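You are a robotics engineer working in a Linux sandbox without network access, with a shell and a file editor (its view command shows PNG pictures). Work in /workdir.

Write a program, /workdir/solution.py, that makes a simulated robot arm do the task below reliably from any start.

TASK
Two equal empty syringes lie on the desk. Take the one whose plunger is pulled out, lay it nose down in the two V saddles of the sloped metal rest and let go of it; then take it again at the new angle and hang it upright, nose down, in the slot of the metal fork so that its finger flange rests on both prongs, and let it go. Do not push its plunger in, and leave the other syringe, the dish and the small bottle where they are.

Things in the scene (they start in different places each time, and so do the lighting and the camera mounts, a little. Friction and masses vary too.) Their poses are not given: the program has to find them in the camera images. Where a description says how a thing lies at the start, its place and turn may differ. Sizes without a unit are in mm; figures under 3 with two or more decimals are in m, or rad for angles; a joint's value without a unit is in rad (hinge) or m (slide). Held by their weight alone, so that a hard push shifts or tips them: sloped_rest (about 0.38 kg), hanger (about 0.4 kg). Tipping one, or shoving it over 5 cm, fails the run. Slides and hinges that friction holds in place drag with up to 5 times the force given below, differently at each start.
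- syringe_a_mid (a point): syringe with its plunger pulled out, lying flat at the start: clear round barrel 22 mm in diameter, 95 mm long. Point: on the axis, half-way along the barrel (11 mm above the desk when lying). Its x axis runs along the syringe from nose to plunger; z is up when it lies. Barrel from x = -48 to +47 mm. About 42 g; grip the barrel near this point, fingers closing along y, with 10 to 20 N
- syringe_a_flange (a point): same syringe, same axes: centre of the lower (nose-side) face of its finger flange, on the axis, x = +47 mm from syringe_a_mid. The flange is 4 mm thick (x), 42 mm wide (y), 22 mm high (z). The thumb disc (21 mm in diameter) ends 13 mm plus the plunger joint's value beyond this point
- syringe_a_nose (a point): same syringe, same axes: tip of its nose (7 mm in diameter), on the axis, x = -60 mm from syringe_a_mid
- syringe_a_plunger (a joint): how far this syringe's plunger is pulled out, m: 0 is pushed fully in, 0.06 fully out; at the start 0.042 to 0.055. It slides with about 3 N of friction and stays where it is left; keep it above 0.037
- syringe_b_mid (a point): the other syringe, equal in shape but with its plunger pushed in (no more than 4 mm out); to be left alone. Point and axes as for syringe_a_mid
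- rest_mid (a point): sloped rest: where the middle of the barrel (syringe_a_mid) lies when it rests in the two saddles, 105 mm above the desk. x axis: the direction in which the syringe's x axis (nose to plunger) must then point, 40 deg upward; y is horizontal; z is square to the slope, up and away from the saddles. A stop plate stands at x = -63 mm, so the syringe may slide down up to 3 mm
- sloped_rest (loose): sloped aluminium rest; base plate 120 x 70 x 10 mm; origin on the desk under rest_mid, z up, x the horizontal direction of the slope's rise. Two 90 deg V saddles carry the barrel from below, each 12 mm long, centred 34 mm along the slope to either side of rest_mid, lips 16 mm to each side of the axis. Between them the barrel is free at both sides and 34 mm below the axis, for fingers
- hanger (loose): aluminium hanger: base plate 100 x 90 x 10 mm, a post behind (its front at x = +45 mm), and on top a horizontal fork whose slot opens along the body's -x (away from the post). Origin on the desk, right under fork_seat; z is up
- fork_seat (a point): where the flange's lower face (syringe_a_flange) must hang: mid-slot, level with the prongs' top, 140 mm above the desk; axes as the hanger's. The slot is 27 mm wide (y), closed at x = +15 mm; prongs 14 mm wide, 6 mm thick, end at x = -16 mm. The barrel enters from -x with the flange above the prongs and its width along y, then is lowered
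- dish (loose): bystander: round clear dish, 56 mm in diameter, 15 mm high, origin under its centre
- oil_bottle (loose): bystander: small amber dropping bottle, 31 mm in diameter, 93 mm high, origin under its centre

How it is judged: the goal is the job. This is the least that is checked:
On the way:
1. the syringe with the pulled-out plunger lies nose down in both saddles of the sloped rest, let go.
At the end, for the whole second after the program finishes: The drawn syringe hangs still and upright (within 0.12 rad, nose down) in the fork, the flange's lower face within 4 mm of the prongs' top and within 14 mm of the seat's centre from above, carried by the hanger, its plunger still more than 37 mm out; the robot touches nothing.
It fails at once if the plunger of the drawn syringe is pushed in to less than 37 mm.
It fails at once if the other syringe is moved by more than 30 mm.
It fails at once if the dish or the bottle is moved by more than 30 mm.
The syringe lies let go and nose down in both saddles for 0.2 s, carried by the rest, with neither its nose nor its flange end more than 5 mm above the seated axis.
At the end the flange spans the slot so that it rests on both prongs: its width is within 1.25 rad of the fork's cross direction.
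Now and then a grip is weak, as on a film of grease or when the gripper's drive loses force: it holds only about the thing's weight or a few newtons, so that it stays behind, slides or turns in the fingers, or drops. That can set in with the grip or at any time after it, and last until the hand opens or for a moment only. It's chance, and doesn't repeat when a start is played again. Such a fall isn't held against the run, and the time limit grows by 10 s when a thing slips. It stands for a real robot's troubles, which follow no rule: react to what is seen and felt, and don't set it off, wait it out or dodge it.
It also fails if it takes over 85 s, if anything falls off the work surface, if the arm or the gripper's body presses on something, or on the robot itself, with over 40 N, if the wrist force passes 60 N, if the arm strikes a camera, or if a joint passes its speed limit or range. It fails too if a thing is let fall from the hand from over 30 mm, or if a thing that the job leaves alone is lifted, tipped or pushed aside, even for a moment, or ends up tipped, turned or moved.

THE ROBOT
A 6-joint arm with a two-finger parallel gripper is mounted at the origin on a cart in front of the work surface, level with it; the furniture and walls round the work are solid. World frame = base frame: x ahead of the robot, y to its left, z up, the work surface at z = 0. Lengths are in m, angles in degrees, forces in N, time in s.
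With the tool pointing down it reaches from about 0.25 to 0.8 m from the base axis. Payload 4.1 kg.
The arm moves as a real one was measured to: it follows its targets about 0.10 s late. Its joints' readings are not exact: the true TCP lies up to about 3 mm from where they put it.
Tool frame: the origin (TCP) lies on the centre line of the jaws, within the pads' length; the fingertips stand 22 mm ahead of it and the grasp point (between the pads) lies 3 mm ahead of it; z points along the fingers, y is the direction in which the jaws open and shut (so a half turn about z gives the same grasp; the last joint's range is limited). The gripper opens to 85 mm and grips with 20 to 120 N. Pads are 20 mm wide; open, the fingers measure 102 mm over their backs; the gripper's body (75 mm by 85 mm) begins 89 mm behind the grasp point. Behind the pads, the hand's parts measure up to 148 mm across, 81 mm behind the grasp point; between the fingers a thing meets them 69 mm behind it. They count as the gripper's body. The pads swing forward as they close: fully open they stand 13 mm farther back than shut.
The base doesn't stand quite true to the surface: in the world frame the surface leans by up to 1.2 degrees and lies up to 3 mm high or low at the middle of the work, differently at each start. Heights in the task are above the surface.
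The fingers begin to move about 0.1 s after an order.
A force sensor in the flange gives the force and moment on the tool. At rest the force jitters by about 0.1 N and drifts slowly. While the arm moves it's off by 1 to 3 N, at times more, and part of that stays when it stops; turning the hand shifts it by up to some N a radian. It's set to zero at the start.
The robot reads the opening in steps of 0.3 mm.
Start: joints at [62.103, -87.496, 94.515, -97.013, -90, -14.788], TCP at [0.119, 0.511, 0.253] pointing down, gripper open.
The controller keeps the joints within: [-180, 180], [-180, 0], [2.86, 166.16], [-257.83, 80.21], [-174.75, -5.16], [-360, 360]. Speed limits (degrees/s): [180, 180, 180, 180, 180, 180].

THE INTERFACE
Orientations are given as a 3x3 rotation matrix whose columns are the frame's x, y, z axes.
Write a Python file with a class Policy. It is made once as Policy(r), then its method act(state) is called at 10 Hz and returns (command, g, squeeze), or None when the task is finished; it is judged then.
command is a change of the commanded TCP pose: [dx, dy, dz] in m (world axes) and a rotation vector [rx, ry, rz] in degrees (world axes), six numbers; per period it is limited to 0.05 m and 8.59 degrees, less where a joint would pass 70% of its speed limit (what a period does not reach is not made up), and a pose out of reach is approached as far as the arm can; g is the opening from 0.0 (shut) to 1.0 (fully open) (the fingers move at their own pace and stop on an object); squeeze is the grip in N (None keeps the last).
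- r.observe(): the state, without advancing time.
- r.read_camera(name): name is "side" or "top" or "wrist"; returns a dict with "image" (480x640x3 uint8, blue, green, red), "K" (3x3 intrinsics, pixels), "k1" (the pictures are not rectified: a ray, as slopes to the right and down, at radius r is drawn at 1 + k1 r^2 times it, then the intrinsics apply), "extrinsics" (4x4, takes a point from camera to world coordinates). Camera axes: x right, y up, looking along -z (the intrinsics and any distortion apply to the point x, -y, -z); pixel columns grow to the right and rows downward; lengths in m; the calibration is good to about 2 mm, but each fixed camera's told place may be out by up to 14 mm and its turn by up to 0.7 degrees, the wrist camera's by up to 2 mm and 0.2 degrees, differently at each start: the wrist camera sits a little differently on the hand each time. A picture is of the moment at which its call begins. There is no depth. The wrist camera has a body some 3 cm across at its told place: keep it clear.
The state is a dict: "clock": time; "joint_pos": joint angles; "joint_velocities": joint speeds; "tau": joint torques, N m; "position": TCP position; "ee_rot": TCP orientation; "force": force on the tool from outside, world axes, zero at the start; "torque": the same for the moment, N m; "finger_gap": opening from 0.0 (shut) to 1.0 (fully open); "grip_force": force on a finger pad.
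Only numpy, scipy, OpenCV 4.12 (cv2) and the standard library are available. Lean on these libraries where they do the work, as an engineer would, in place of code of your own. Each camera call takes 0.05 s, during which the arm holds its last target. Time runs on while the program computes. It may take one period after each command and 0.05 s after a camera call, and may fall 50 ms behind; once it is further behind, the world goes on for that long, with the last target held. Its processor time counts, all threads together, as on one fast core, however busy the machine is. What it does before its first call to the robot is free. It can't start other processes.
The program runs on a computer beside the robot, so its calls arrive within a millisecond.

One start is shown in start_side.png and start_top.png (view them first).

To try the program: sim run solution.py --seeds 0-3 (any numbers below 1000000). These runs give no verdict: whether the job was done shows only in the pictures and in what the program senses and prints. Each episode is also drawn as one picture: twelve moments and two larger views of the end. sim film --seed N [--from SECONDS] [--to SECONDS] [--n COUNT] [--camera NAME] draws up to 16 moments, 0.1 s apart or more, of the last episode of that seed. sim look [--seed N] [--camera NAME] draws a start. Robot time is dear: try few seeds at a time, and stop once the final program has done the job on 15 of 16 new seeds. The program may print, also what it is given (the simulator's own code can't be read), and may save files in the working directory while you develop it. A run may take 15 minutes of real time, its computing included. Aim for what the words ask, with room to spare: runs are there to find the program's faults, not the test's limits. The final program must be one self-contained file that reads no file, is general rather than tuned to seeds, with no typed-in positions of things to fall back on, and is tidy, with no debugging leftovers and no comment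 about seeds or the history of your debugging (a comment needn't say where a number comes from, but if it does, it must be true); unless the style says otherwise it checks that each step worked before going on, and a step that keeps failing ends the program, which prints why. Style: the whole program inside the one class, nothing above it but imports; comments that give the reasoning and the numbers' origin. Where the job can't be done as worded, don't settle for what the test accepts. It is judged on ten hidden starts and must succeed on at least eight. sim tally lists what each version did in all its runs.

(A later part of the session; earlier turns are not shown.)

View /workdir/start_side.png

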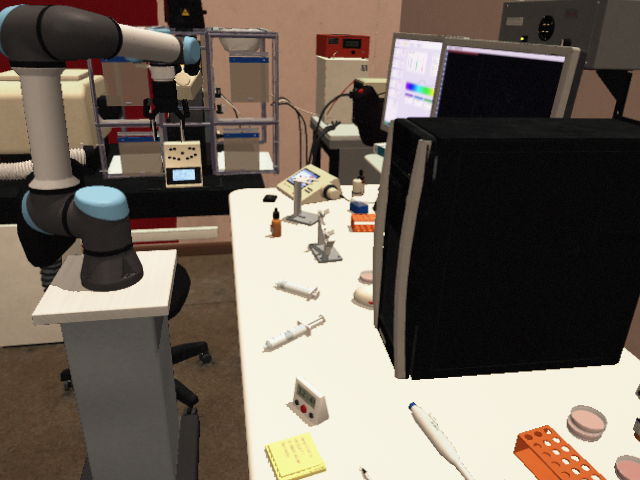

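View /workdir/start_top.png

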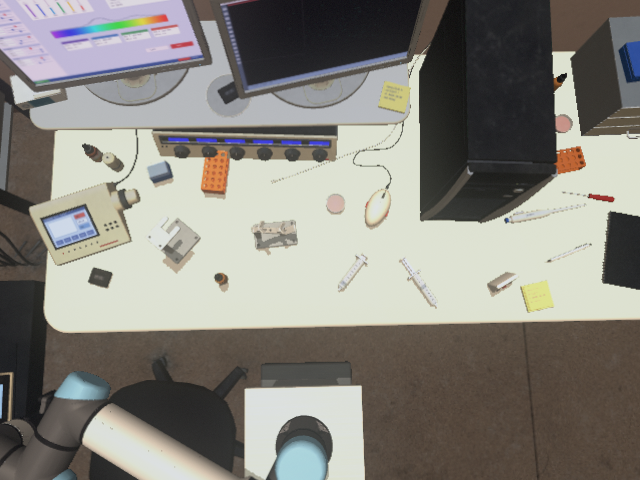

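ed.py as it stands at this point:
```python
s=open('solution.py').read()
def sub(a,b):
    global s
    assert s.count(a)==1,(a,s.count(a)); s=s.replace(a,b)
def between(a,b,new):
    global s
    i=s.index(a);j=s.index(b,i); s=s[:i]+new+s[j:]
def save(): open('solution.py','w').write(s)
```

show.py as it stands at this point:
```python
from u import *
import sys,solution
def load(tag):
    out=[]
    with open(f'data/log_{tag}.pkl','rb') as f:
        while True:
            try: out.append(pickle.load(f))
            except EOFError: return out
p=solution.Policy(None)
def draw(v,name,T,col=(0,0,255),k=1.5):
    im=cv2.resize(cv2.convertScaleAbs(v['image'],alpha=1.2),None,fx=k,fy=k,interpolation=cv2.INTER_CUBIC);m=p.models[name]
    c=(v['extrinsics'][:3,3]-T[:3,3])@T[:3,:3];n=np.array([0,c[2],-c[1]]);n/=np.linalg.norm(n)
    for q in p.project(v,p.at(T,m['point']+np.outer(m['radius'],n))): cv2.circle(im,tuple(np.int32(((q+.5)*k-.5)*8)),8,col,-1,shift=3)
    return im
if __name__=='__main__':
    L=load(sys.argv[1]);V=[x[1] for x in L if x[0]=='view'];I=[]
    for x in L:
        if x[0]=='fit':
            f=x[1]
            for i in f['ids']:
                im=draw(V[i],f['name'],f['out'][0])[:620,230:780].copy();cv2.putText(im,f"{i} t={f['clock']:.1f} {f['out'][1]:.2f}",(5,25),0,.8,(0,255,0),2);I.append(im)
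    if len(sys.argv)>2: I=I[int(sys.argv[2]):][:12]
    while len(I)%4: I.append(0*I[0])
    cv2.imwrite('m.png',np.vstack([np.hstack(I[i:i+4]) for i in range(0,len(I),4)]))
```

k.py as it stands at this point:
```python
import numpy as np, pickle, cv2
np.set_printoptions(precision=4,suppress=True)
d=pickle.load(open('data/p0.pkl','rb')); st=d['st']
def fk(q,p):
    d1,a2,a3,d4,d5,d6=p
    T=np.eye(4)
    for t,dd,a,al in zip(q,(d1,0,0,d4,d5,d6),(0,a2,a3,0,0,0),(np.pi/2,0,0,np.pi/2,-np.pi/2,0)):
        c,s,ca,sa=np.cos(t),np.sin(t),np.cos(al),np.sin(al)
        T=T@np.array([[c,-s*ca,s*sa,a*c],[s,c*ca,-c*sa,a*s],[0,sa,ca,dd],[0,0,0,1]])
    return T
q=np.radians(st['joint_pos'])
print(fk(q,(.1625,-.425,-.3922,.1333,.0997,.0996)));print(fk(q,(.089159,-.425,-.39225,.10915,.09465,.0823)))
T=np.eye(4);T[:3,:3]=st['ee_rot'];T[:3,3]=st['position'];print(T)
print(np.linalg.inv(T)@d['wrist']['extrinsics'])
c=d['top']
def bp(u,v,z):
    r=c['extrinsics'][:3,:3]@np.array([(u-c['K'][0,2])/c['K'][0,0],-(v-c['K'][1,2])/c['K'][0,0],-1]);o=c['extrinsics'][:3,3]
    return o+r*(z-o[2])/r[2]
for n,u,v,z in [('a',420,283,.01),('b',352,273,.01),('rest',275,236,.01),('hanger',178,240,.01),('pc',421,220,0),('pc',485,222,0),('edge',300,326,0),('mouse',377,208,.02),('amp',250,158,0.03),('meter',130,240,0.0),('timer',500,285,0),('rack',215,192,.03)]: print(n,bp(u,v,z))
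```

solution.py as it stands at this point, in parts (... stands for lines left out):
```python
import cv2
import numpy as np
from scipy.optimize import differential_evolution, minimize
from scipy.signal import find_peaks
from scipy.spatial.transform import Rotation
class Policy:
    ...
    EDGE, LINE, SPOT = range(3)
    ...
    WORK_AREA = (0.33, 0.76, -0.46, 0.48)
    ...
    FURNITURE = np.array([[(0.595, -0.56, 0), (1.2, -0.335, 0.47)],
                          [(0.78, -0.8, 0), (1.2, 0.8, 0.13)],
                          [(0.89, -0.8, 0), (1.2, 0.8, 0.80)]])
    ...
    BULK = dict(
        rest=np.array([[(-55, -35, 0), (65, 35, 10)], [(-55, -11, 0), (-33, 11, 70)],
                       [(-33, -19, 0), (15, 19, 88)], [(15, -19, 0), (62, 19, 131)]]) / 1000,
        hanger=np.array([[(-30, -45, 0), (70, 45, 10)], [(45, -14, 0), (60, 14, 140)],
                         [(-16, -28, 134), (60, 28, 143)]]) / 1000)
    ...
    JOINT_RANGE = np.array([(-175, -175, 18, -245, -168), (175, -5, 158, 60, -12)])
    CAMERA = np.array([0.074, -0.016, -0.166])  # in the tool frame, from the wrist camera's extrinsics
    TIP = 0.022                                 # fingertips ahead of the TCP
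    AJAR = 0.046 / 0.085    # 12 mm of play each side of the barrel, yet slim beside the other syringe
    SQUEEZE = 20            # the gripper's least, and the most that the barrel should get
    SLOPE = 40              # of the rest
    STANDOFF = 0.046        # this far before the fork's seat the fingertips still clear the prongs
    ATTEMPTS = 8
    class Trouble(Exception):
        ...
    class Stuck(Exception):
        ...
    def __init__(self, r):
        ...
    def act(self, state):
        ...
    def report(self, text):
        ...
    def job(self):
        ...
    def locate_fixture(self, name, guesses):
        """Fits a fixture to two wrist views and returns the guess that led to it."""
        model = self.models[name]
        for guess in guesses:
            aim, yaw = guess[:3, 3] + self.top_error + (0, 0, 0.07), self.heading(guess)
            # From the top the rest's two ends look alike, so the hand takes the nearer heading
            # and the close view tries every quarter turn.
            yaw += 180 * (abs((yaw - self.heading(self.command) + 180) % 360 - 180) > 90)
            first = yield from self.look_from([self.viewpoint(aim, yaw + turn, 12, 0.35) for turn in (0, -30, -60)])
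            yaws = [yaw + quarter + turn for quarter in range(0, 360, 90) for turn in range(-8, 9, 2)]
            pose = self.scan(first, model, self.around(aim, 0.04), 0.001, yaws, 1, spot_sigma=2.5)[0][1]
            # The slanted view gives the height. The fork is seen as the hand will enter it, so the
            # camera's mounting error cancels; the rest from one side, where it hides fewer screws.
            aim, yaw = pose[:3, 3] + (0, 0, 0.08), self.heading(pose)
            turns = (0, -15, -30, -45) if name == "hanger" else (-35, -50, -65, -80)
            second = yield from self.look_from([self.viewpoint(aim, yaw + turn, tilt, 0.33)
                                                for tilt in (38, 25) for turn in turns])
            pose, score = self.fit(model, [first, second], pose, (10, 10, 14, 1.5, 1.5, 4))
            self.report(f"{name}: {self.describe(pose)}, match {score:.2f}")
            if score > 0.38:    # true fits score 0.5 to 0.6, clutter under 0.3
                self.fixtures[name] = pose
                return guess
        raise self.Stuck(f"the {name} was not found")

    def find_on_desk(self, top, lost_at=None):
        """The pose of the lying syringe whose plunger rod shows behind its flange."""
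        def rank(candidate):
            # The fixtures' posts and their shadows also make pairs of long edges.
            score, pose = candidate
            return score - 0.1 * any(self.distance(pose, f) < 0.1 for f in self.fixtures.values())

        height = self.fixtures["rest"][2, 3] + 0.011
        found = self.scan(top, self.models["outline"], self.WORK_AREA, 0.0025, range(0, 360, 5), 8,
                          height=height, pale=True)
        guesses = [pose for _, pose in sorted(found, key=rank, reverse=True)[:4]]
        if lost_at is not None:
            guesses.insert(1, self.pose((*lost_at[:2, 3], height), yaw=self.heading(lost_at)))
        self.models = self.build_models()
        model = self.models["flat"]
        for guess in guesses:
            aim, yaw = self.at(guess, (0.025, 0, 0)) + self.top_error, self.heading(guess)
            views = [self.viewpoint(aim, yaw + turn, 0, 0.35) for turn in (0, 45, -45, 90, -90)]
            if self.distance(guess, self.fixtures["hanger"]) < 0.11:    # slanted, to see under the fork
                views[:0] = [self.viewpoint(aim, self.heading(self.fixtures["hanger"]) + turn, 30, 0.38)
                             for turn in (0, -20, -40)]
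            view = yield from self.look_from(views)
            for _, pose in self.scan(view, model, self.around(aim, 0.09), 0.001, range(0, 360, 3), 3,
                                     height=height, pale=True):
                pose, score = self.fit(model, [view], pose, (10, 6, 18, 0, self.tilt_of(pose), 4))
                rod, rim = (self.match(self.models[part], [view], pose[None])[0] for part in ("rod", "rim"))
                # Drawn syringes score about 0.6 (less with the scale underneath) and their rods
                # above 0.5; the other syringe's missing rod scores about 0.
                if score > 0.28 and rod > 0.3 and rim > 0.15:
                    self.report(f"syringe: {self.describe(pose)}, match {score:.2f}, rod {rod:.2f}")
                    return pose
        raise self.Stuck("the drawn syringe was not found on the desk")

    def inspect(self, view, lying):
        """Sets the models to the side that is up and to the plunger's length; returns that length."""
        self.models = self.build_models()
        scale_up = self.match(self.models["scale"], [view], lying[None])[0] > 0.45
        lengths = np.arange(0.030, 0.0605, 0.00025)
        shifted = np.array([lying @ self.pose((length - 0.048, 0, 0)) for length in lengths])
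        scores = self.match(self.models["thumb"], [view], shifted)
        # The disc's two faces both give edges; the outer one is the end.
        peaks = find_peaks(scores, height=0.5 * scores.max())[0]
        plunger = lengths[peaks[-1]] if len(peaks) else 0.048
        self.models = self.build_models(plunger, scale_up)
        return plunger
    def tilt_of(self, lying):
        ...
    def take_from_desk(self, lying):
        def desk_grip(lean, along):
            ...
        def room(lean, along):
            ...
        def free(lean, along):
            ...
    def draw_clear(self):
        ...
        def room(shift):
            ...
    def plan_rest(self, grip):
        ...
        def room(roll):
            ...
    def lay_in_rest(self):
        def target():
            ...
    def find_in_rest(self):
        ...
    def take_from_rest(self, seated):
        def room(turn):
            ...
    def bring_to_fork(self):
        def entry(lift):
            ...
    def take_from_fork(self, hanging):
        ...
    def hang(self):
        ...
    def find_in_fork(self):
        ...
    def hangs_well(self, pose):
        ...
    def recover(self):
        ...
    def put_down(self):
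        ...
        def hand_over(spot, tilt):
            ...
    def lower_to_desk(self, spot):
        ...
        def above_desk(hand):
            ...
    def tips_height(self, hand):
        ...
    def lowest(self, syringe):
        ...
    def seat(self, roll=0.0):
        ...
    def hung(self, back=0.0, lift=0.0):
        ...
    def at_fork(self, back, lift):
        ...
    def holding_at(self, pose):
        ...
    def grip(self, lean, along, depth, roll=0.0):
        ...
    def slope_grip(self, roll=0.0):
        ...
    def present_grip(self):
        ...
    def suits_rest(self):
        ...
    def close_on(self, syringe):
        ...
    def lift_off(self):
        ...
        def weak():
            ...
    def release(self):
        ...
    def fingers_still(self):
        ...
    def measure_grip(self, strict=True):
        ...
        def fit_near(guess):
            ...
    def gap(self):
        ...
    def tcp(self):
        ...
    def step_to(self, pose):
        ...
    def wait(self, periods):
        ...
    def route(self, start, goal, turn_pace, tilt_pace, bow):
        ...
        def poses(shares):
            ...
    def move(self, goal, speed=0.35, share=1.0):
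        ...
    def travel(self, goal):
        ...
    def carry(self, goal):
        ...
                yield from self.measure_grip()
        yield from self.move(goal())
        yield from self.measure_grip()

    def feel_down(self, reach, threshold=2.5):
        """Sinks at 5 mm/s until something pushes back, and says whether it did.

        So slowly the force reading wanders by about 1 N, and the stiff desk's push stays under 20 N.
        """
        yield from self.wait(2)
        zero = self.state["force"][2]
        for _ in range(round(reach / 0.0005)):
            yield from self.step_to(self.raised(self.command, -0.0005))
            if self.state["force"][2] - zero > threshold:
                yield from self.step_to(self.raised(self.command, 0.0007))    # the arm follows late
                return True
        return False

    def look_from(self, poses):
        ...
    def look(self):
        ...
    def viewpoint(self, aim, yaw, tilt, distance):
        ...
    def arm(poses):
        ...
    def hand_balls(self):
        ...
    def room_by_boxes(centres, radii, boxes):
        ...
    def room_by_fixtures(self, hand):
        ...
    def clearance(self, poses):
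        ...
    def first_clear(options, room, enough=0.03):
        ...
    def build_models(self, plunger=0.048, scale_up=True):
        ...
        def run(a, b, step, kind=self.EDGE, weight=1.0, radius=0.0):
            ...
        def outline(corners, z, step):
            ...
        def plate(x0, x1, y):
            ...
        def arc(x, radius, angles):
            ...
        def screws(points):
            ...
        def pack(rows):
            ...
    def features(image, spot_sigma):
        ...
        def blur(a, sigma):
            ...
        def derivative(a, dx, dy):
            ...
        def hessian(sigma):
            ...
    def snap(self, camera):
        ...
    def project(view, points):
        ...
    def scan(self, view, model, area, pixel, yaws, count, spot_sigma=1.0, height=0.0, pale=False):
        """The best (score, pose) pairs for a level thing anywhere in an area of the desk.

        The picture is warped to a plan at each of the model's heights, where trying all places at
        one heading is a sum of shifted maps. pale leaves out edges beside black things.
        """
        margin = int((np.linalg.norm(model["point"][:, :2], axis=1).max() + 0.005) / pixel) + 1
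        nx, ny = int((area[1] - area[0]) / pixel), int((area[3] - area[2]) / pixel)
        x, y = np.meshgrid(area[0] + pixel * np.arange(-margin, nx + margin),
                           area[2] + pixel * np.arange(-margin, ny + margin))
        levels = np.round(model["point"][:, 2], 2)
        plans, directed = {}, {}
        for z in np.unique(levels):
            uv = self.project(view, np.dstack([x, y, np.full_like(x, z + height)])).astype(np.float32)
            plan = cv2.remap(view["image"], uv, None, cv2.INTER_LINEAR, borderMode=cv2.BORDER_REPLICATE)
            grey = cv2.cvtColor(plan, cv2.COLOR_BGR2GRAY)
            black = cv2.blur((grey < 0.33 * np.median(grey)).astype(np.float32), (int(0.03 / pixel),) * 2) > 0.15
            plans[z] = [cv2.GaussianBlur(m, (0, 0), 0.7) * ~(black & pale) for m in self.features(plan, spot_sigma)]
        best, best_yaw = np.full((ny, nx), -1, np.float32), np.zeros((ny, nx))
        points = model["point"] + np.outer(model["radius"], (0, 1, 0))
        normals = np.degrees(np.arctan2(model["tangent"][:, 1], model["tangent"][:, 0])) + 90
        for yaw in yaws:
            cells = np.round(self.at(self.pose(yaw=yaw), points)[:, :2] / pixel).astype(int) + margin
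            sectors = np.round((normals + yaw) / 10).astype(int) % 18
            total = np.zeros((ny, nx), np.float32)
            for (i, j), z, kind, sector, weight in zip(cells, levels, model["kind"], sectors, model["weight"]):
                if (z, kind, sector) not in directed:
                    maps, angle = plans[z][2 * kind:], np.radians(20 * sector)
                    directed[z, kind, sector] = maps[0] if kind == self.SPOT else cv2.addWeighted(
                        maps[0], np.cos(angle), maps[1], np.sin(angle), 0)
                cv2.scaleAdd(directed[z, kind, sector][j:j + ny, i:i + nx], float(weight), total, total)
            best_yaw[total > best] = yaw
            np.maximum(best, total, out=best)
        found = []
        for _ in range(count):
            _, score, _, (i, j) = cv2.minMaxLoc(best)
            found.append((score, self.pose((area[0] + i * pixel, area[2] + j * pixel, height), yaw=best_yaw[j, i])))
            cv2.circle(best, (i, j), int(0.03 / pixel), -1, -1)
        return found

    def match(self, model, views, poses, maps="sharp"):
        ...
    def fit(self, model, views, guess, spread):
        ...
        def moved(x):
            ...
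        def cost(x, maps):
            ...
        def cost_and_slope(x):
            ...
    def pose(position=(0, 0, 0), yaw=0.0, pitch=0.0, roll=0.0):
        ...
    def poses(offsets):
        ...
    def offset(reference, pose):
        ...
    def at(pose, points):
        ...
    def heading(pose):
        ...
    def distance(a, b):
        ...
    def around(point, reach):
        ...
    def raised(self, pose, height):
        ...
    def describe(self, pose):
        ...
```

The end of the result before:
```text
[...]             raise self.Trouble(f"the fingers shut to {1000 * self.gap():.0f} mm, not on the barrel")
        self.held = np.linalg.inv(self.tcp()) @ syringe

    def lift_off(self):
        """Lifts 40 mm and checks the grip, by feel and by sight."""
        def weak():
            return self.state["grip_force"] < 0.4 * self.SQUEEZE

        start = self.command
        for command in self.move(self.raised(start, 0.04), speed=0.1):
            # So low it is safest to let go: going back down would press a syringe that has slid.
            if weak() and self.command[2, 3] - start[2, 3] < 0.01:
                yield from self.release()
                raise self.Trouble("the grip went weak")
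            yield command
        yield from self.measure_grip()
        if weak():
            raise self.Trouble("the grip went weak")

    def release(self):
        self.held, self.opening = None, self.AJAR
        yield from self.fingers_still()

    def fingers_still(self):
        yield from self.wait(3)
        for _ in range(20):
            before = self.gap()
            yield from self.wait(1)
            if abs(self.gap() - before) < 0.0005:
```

```bash
cd /workdir; python3 - <<'E'
from ed import *
between("        model = self.models[name]\n        for guess in guesses:","    def find_on_desk",'''        for guess in guesses:
            try:
                pose, score = yield from self.fit_fixture(name, guess)
            except self.Trouble as trouble:    # a false guess may be out of reach
                self.report(f"{name}: {trouble}")
                continue
            self.report(f"{name}: {self.describe(pose)}, match {score:.2f}")
            if score > 0.38:    # true fits score about 0.55, clutter under 0.3
                self.fixtures[name] = pose
                return guess
        raise self.Stuck(f"the {name} was not found")

    def fit_fixture(self, name, guess):
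        """A fixture's pose and score from two wrist views."""
        model = self.models[name]
        aim, yaw = guess[:3, 3] + self.top_error + (0, 0, 0.07), self.heading(guess)
        # From the top the rest's two ends look alike, so the hand takes the nearer heading and the
        # close view tries every quarter turn.
        yaw += 180 * (abs((yaw - self.heading(self.command) + 180) % 360 - 180) > 90)
        first = yield from self.look_from([self.viewpoint(aim, yaw + turn, 12, 0.35) for turn in (0, -30, -60)])
        yaws = [yaw + quarter + turn for quarter in range(0, 360, 90) for turn in range(-8, 9, 2)]
        pose = self.scan(first, model, self.around(aim, 0.04), 0.001, yaws, 1, spot_sigma=2.5)[0][1]
        # The slanted view gives the height. The fork is seen as the hand will enter it, so the
        # camera's mounting error cancels; the rest from one side, away from the computer.
        aim, yaw = pose[:3, 3] + (0, 0, 0.08), self.heading(pose)
        turns = (0, -15, -30, -45) if name == "hanger" else (-35, -50, -65, -80)
        second = yield from self.look_from([self.viewpoint(aim, yaw + turn, tilt, 0.33)
                                            for tilt in (38, 25) for turn in turns])
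        return self.fit(model, [first, second], pose, (10, 10, 14, 1.5, 1.5, 4))

''')
sub('"""Fits a fixture to two wrist views and returns the guess that led to it."""','"""Records a fixture\'s pose and returns the guess that led to it."""')
sub("            view = yield from self.look_from(views)\n","""            try:
                view = yield from self.look_from(views)
            except self.Trouble:    # a false guess may be out of reach
                continue
""")
sub("""                # Drawn syringes score about 0.6 (less with the scale underneath) and their rods
                # above 0.5; the other syringe's missing rod scores about 0.""","""                # Drawn syringes score about 0.6 (0.4 with the scale underneath) and their rods
                # about 0.7; the other syringe's missing rod scores about 0.""")
sub("stays under 20 N","is 5 to 20 N as a rule")
between("            grey = cv2.cvtColor(plan","        best, best_yaw",'''            grey, (_, saturation, value) = plan.mean(axis=2), cv2.split(cv2.cvtColor(plan, cv2.COLOR_BGR2HSV))
            foreign = ((saturation > 170) & (value > 70)) | ((grey < 0.33 * np.median(grey)) & pale)
            keep = cv2.blur(foreign.astype(np.float32), (int(0.03 / pixel),) * 2) < 0.15
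            plans[z] = [cv2.GaussianBlur(m, (0, 0), 0.7) * keep for m in self.features(plan, spot_sigma)]
''')
sub("one heading is a sum of shifted maps. pale leaves out edges beside black things.","one heading is a sum of shifted maps. Edges beside brightly coloured things are left out,\n        and for a pale thing also those beside black ones.")
save()
E
cat > t13.py <<'E'
from show import *
import glob
d=pickle.load(open('data/p0.pkl','rb'))['top'];M=p.models;cv2.setNumThreads(1)
for f in sorted(glob.glob('data/log_[0-9][0-9][0-9][0-9][0-9][0-9].pkl')):
    L=load(f[9:-4]);v=L[0][1];F=[x[1] for x in L if x[0]=='fit'];o=''
    for n,m in (('hanger','hanger'),('rest','rest'),('flat','outline')):
        T=[x['out'][0] for x in F if x['name']==n and x['out'][1]>.45][0]
        c=p.scan(v,M[m],p.WORK_AREA,.0025,range(0,360,5),3,height=.012*(n=='flat'),pale=n=='flat')
        o+=f'  {m} '+' '.join('%.2f%s'%(s,'*' if p.distance(T,P)<.05 else ' ') for s,P in c)
    print(f[9:-4],o)
E
python3 t13.py; python3 mock.py 9 40
```

```text
001675   hanger 0.38* 0.26* 0.25   rest 0.44* 0.36  0.26   outline 0.40* 0.32  0.31 
104546   hanger 0.46* 0.34* 0.23   rest 0.45* 0.27  0.27   outline 0.40* 0.30  0.27 
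121371   hanger 0.36* 0.29  0.22   rest 0.56* 0.33  0.27*  outline 0.39* 0.33  0.31 
251911   hanger 0.45* 0.33* 0.23*  rest 0.46* 0.38  0.29   outline 0.41* 0.32  0.30 
265331   hanger 0.38* 0.28* 0.27   rest 0.47* 0.29  0.28   outline 0.46* 0.36  0.32 
289393   hanger 0.40* 0.30* 0.20   rest 0.42* 0.30  0.29   outline 0.46* 0.37  0.35 
299392   hanger 0.37* 0.24* 0.21*  rest 0.43* 0.29  0.26   outline 0.43* 0.32  0.29 
416355   hanger 0.48* 0.33* 0.25   rest 0.44* 0.27  0.26   outline 0.40* 0.34  0.33 
487916   hanger 0.43* 0.32  0.24   rest 0.45* 0.33  0.28   outline 0.35* 0.31  0.29 
503781   hanger 0.44* 0.35  0.28   rest 0.44* 0.28  0.28   outline 0.41* 0.35  0.34 
571730   hanger 0.41* 0.28* 0.19*  rest 0.43* 0.27  0.25   outline 0.39* 0.33  0.28 
592661   hanger 0.44* 0.34  0.23   rest 0.51* 0.32  0.30   outline 0.43* 0.30  0.30 
610059   hanger 0.39* 0.29* 0.24   rest 0.46* 0.32  0.30   outline 0.43* 0.29  0.28 
614276   hanger 0.47* 0.35* 0.25   rest 0.51* 0.28  0.28   outline 0.40* 0.33  0.27 
654910   hanger 0.42* 0.33* 0.20   rest 0.49* 0.28  0.27   outline 0.38* 0.30  0.27 
681372   hanger 0.45* 0.36* 0.21   rest 0.48* 0.34  0.28   outline 0.41* 0.33  0.33 
773660   hanger 0.45* 0.35* 0.24*  rest 0.41* 0.30  0.29   outline 0.45* 0.32  0.31 
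774405   hanger 0.40* 0.31* 0.21   rest 0.50* 0.29  0.26   outline 0.40* 0.33  0.31 
789993   hanger 0.43* 0.34* 0.26*  rest 0.47* 0.29  0.29   outline 0.45* 0.36  0.31*
974888   hanger 0.46* 0.33* 0.26*  rest 0.53* 0.36  0.27   outline 0.42* 0.31  0.31 
976474   hanger 0.39* 0.29* 0.20   rest 0.46* 0.29  0.28   outline 0.42* 0.38  0.38 
30 S at [ 628. -265.   11.] mm, heading -149 R at [643.  67.   0.] mm, heading 103 H at [466. 208.   0.] mm, heading 120 0.005 7.7 32.4 (-10, 2) []
[ 1.00000e+00  3.00000e+01  5.00000e-03  7.26600e+00  7.27500e+00
  1.28555e+02 -4.00000e+01  0.00000e+00] [ 1.00000e+00  3.21330e+01  5.10000e-02  7.61900e+00  9.06000e+00
  1.90245e+02 -3.00000e+00  2.75000e-01] [1.00000e+00 3.62000e+01 1.34000e-01 7.79300e+00 1.10250e+01 3.12395e+02
 0.00000e+00 5.00000e+00] (array([-40., -30., -20., -10.,   0.]), array([ 1,  1,  1,  3, 34])) (array([0., 2., 4., 5.]), array([37,  1,  1,  1]))
```

```bash
cd /workdir; md5sum solution.py; sim run solution.py --seeds 500-507 > fin1.txt; grep -Ev "hanger: at|printed" fin1.txt | cut -c1-140
```

```text
c3a7faf13d4cd55030821c94f7ac6f0c  solution.py
seed 500: ran (34.08 s, 0.98 s of it while the program computed)
  peaks (forces smoothed over 0.04 s; joint_speed as a share of its limit): {'wrist_N': 9.22, 'joint_speed': 0.46}
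      5.8 s  rest: at [569.  -1.   3.] mm, heading 95, match 0.54
      7.9 s  syringe: at [ 532. -263.   14.] mm, heading 152, match 0.59, rod 0.71
      9.3 s  its plunger is 45 mm out
     21.5 s  in the rest: nose and flange [-3.5 -3.8] mm high, match 0.64
     32.7 s  in the fork: off by [-1.1  0.2 -0.1  0.5  0.2 -0.4] (mm, degrees), match 0.56
     32.7 s  done: the syringe hangs in the fork
seed 501: ran (35.23 s, 0.82 s of it while the program computed)
  peaks (forces smoothed over 0.04 s; joint_speed as a share of its limit): {'wrist_N': 6.46, 'joint_speed': 0.54}
      6.1 s  rest: at [468. 140.  -3.] mm, heading 92, match 0.55
      9.1 s  syringe: at [ 499. -219.   10.] mm, heading -131, match 0.72, rod 0.74
     10.5 s  its plunger is 52 mm out
     23.2 s  in the rest: nose and flange [-0.1 -1.9] mm high, match 0.65
     33.9 s  in the fork: off by [ 1.3 -0.3 -0.4 -1.3  0.2 -0. ] (mm, degrees), match 0.63
     33.9 s  done: the syringe hangs in the fork
seed 502: ran (33.5 s, 1.3 s of it while the program computed)
  peaks (forces smoothed over 0.04 s; joint_speed as a share of its limit): {'wrist_N': 21.32, 'joint_speed': 0.46}
      6.1 s  rest: at [630.  75.   1.] mm, heading 88, match 0.61
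      7.7 s  syringe: at [ 383. -255.    7.] mm, heading 38, match 0.64, rod 0.73
      9.1 s  its plunger is 48 mm out
     21.4 s  in the rest: nose and flange [-2.2 -2.6] mm high, match 0.68
     32.1 s  in the fork: off by [ 0.4 -0.4 -0.6 -0.   0.  -0.1] (mm, degrees), match 0.66
     32.1 s  done: the syringe hangs in the fork
seed 503: ran (32.52 s, 0.92 s of it while the program computed)
  peaks (forces smoothed over 0.04 s; joint_speed as a share of its limit): {'wrist_N': 9.12, 'joint_speed': 0.54}
      6.0 s  rest: at [463.  69.   0.] mm, heading 96, match 0.58
      7.3 s  syringe: at [ 514. -211.   11.] mm, heading 67, match 0.60, rod 0.65
      8.7 s  its plunger is 51 mm out
     20.2 s  in the rest: nose and flange [-1.  -1.7] mm high, match 0.64
     31.2 s  in the fork: off by [-0.6 -0.1 -0.9 -0.7  0.  -0. ] (mm, degrees), match 0.62
     31.2 s  done: the syringe hangs in the fork
seed 504: ran (34.17 s, 0.87 s of it while the program computed)
  peaks (forces smoothed over 0.04 s; joint_speed as a share of its limit): {'wrist_N': 17.25, 'joint_speed': 0.5}
      6.0 s  rest: at [440.  69.   2.] mm, heading 92, match 0.58
      8.0 s  syringe: at [ 401. -338.    8.] mm, heading -18, match 0.63, rod 0.82
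      9.4 s  its plunger is 54 mm out
     21.6 s  in the rest: nose and flange [-0.3  0.2] mm high, match 0.65
     24.2 s  the syringe moved in the fingers by [-2.2  0.6 -2.8  1.2  6.  -0. ] (mm, degrees)
     32.8 s  in the fork: off by [-1.9  0.1 -1.4  1.   0.3 -0.1] (mm, degrees), match 0.61
     32.8 s  done: the syringe hangs in the fork
seed 505: ran (32.8 s, 0.8 s of it while the program computed)
  peaks (forces smoothed over 0.04 s; joint_speed as a share of its limit): {'wrist_N': 13.36, 'joint_speed': 0.43}
      6.3 s  rest: at [563. -55.   2.] mm, heading 95, match 0.56
      7.8 s  syringe: at [ 467. -294.   13.] mm, heading 101, match 0.62, rod 0.80
      9.2 s  its plunger is 51 mm out
     20.3 s  in the rest: nose and flange [-1.1 -0.9] mm high, match 0.60
     31.4 s  in the fork: off by [-0.3 -0.4 -0.7 -0.  -0.6  0.1] (mm, degrees), match 0.61
     31.4 s  done: the syringe hangs in the fork
seed 506: stopped at 31.32 s: the arm or the gripper's body pressed on something with over 40 N (arm wrist2 on chamber_c18) (31.32 s, 1.07 s
  peaks (forces smoothed over 0.04 s; joint_speed as a share of its limit): {'wrist_N': 8.12, 'joint_speed': 0.7}
      5.8 s  rest: at [633. 138.   0.] mm, heading 107, match 0.59
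      9.1 s  syringe: at [545. -42.  11.] mm, heading -90, match 0.64, rod 0.72
     10.6 s  its plunger is 49 mm out
     24.4 s  in the rest: nose and flange [-0. -0.] mm high, match 0.00
     24.4 s  trouble: the syringe is not in the rest
seed 507: ran (35.14 s, 0.99 s of it while the program computed)
  peaks (forces smoothed over 0.04 s; joint_speed as a share of its limit): {'wrist_N': 15.06, 'joint_speed': 0.52}
      5.8 s  rest: at [582. -33.  -0.] mm, heading 88, match 0.58
      9.8 s  syringe: at [ 435. -250.   11.] mm, heading -20, match 0.60, rod 0.71
     11.2 s  its plunger is 45 mm out
     23.1 s  in the rest: nose and flange [-2.2 -2.3] mm high, match 0.55
     33.8 s  in the fork: off by [ 0.2 -0.2 -0.5 -0.  -0.2  0.1] (mm, degrees), match 0.62
     33.8 s  done: the syringe hangs in the fork
seed 500 drawn, picture: /workdir/pics/film_47_500.png
seed 501 drawn, picture: /workdir/pics/film_47_501.png
seed 502 drawn, picture: /workdir/pics/film_47_502.png
seed 503 drawn, picture: /workdir/pics/film_47_503.png
seed 504 drawn, picture: /workdir/pics/film_47_504.png
seed 505 drawn, picture: /workdir/pics/film_47_505.png
seed 506 drawn, picture: /workdir/pics/film_47_506.png
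seed 507 drawn, picture: /workdir/pics/film_47_507.png
8 run
```

View /workdir/pics/film_47_506.png

```bash
cd /workdir; grep -A8 "seed 506: " fin1.txt | cut -c1-200; sed -n '/def route/,/def travel/p' solution.py
```

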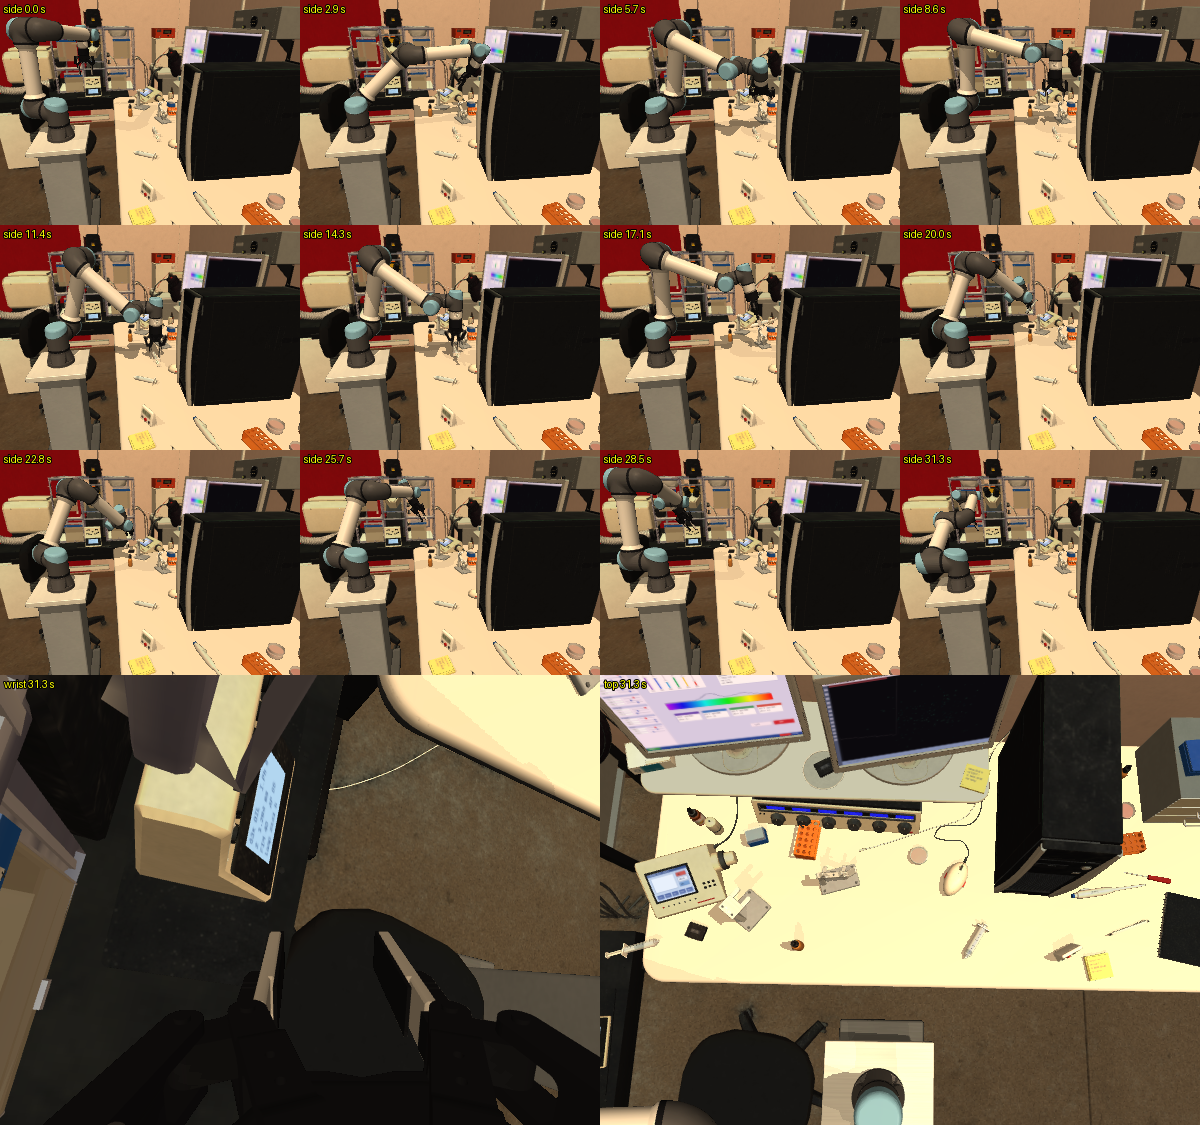

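```text
seed 506: stopped at 31.32 s: the arm or the gripper's body pressed on something with over 40 N (arm wrist2 on chamber_c18) (31.32 s, 1.07 s of it while the program computed)
  peaks (forces smoothed over 0.04 s; joint_speed as a share of its limit): {'wrist_N': 8.12, 'joint_speed': 0.7}
  printed:
      3.2 s  hanger: at [542. 397.  -4.] mm, heading 141, match 0.57
      5.8 s  rest: at [633. 138.   0.] mm, heading 107, match 0.59
      9.1 s  syringe: at [545. -42.  11.] mm, heading -90, match 0.64, rod 0.72
     10.6 s  its plunger is 49 mm out
     24.4 s  in the rest: nose and flange [-0. -0.] mm high, match 0.00
     24.4 s  trouble: the syringe is not in the rest
    def route(self, start, goal, turn_pace, tilt_pace, bow):
        """A way as a function from shares of it to poses.

        The paces give the shares of the turn and of the tilt; half-way it bows towards the robot.
        """
        # Large turns keep the heading within -90..270, which keeps the last joint in its range.
        first, last = ((self.heading(pose) + 90) % 360 - 90 for pose in (start, goal))
        short = (last - first + 180) % 360 - 180
        turn = short if abs(short) < 30 else last - first
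        begin = Rotation.from_matrix(start[:3, :3])
        tilt = (begin.inv() * Rotation.from_euler("z", -turn, degrees=True)
                * Rotation.from_matrix(goal[:3, :3])).as_rotvec()

        def poses(shares):
            out = np.tile(np.eye(4), (len(shares), 1, 1))
            out[:, :3, :3] = (Rotation.from_rotvec(np.outer(turn_pace(shares), (0, 0, turn)), degrees=True)
                              * begin * Rotation.from_rotvec(np.outer(tilt_pace(shares), tilt))).as_matrix()
            out[:, :3, 3] = start[:3, 3] + np.outer(shares, goal[:3, 3] - start[:3, 3])
            out[:, 0, 3] -= bow * 4 * shares * (1 - shares)
            return out
        return poses

    def move(self, goal, speed=0.35, share=1.0):
        """Goes a share of the way to a pose: straight and turning evenly, unless the furniture is near."""
        shares = np.linspace(0, share, 25)
        paces = (lambda s: s, lambda s: s ** 3, lambda s: 1 - (1 - s) ** 3)    # evenly, late, early
        bows = (0, 0.06, 0.13) if self.distance(self.command, goal) > 0.08 else (0,)
        enough = min(0.02, self.clearance([self.command, goal]) - 0.005)
        route = self.first_clear([self.route(self.command, goal, turn, tilt, bow)
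                                  for bow in bows for turn in paces for tilt in paces],
                                 lambda route: self.clearance(route(shares)), enough)
        poses = route(shares)
        if self.clearance(poses) < min(self.clearance(self.command), 0) - 0.02:
            raise self.Trouble("the way is blocked or out of reach")
        # 78 and 110 degrees/s stay under the controller's 85.9 and 126, so no command is cut short.
        turns = Rotation.from_matrix(poses[:, :3, :3])
        joints = np.unwrap(self.arm(poses)[0], period=360, axis=0)
        spans = np.max([np.linalg.norm(np.diff(poses[:, :3, 3], axis=0), axis=1) / speed,
                        np.degrees((turns[1:] * turns[:-1].inv()).magnitude()) / 78,
                        np.abs(np.diff(joints, axis=0)).max(axis=1) / 110], axis=0)
        times = np.r_[0, np.cumsum(spans)]
        if times[-1] > 1e-4:
            speeds = np.convolve(np.ones(int(np.ceil(times[-1] / 0.1))), np.ones(4))    # ramps of 0.4 s
            for pose in route(np.interp(np.cumsum(speeds) / speeds.sum() * times[-1], times, shares)):
                yield from self.step_to(pose)

    def travel(self, goal):
```

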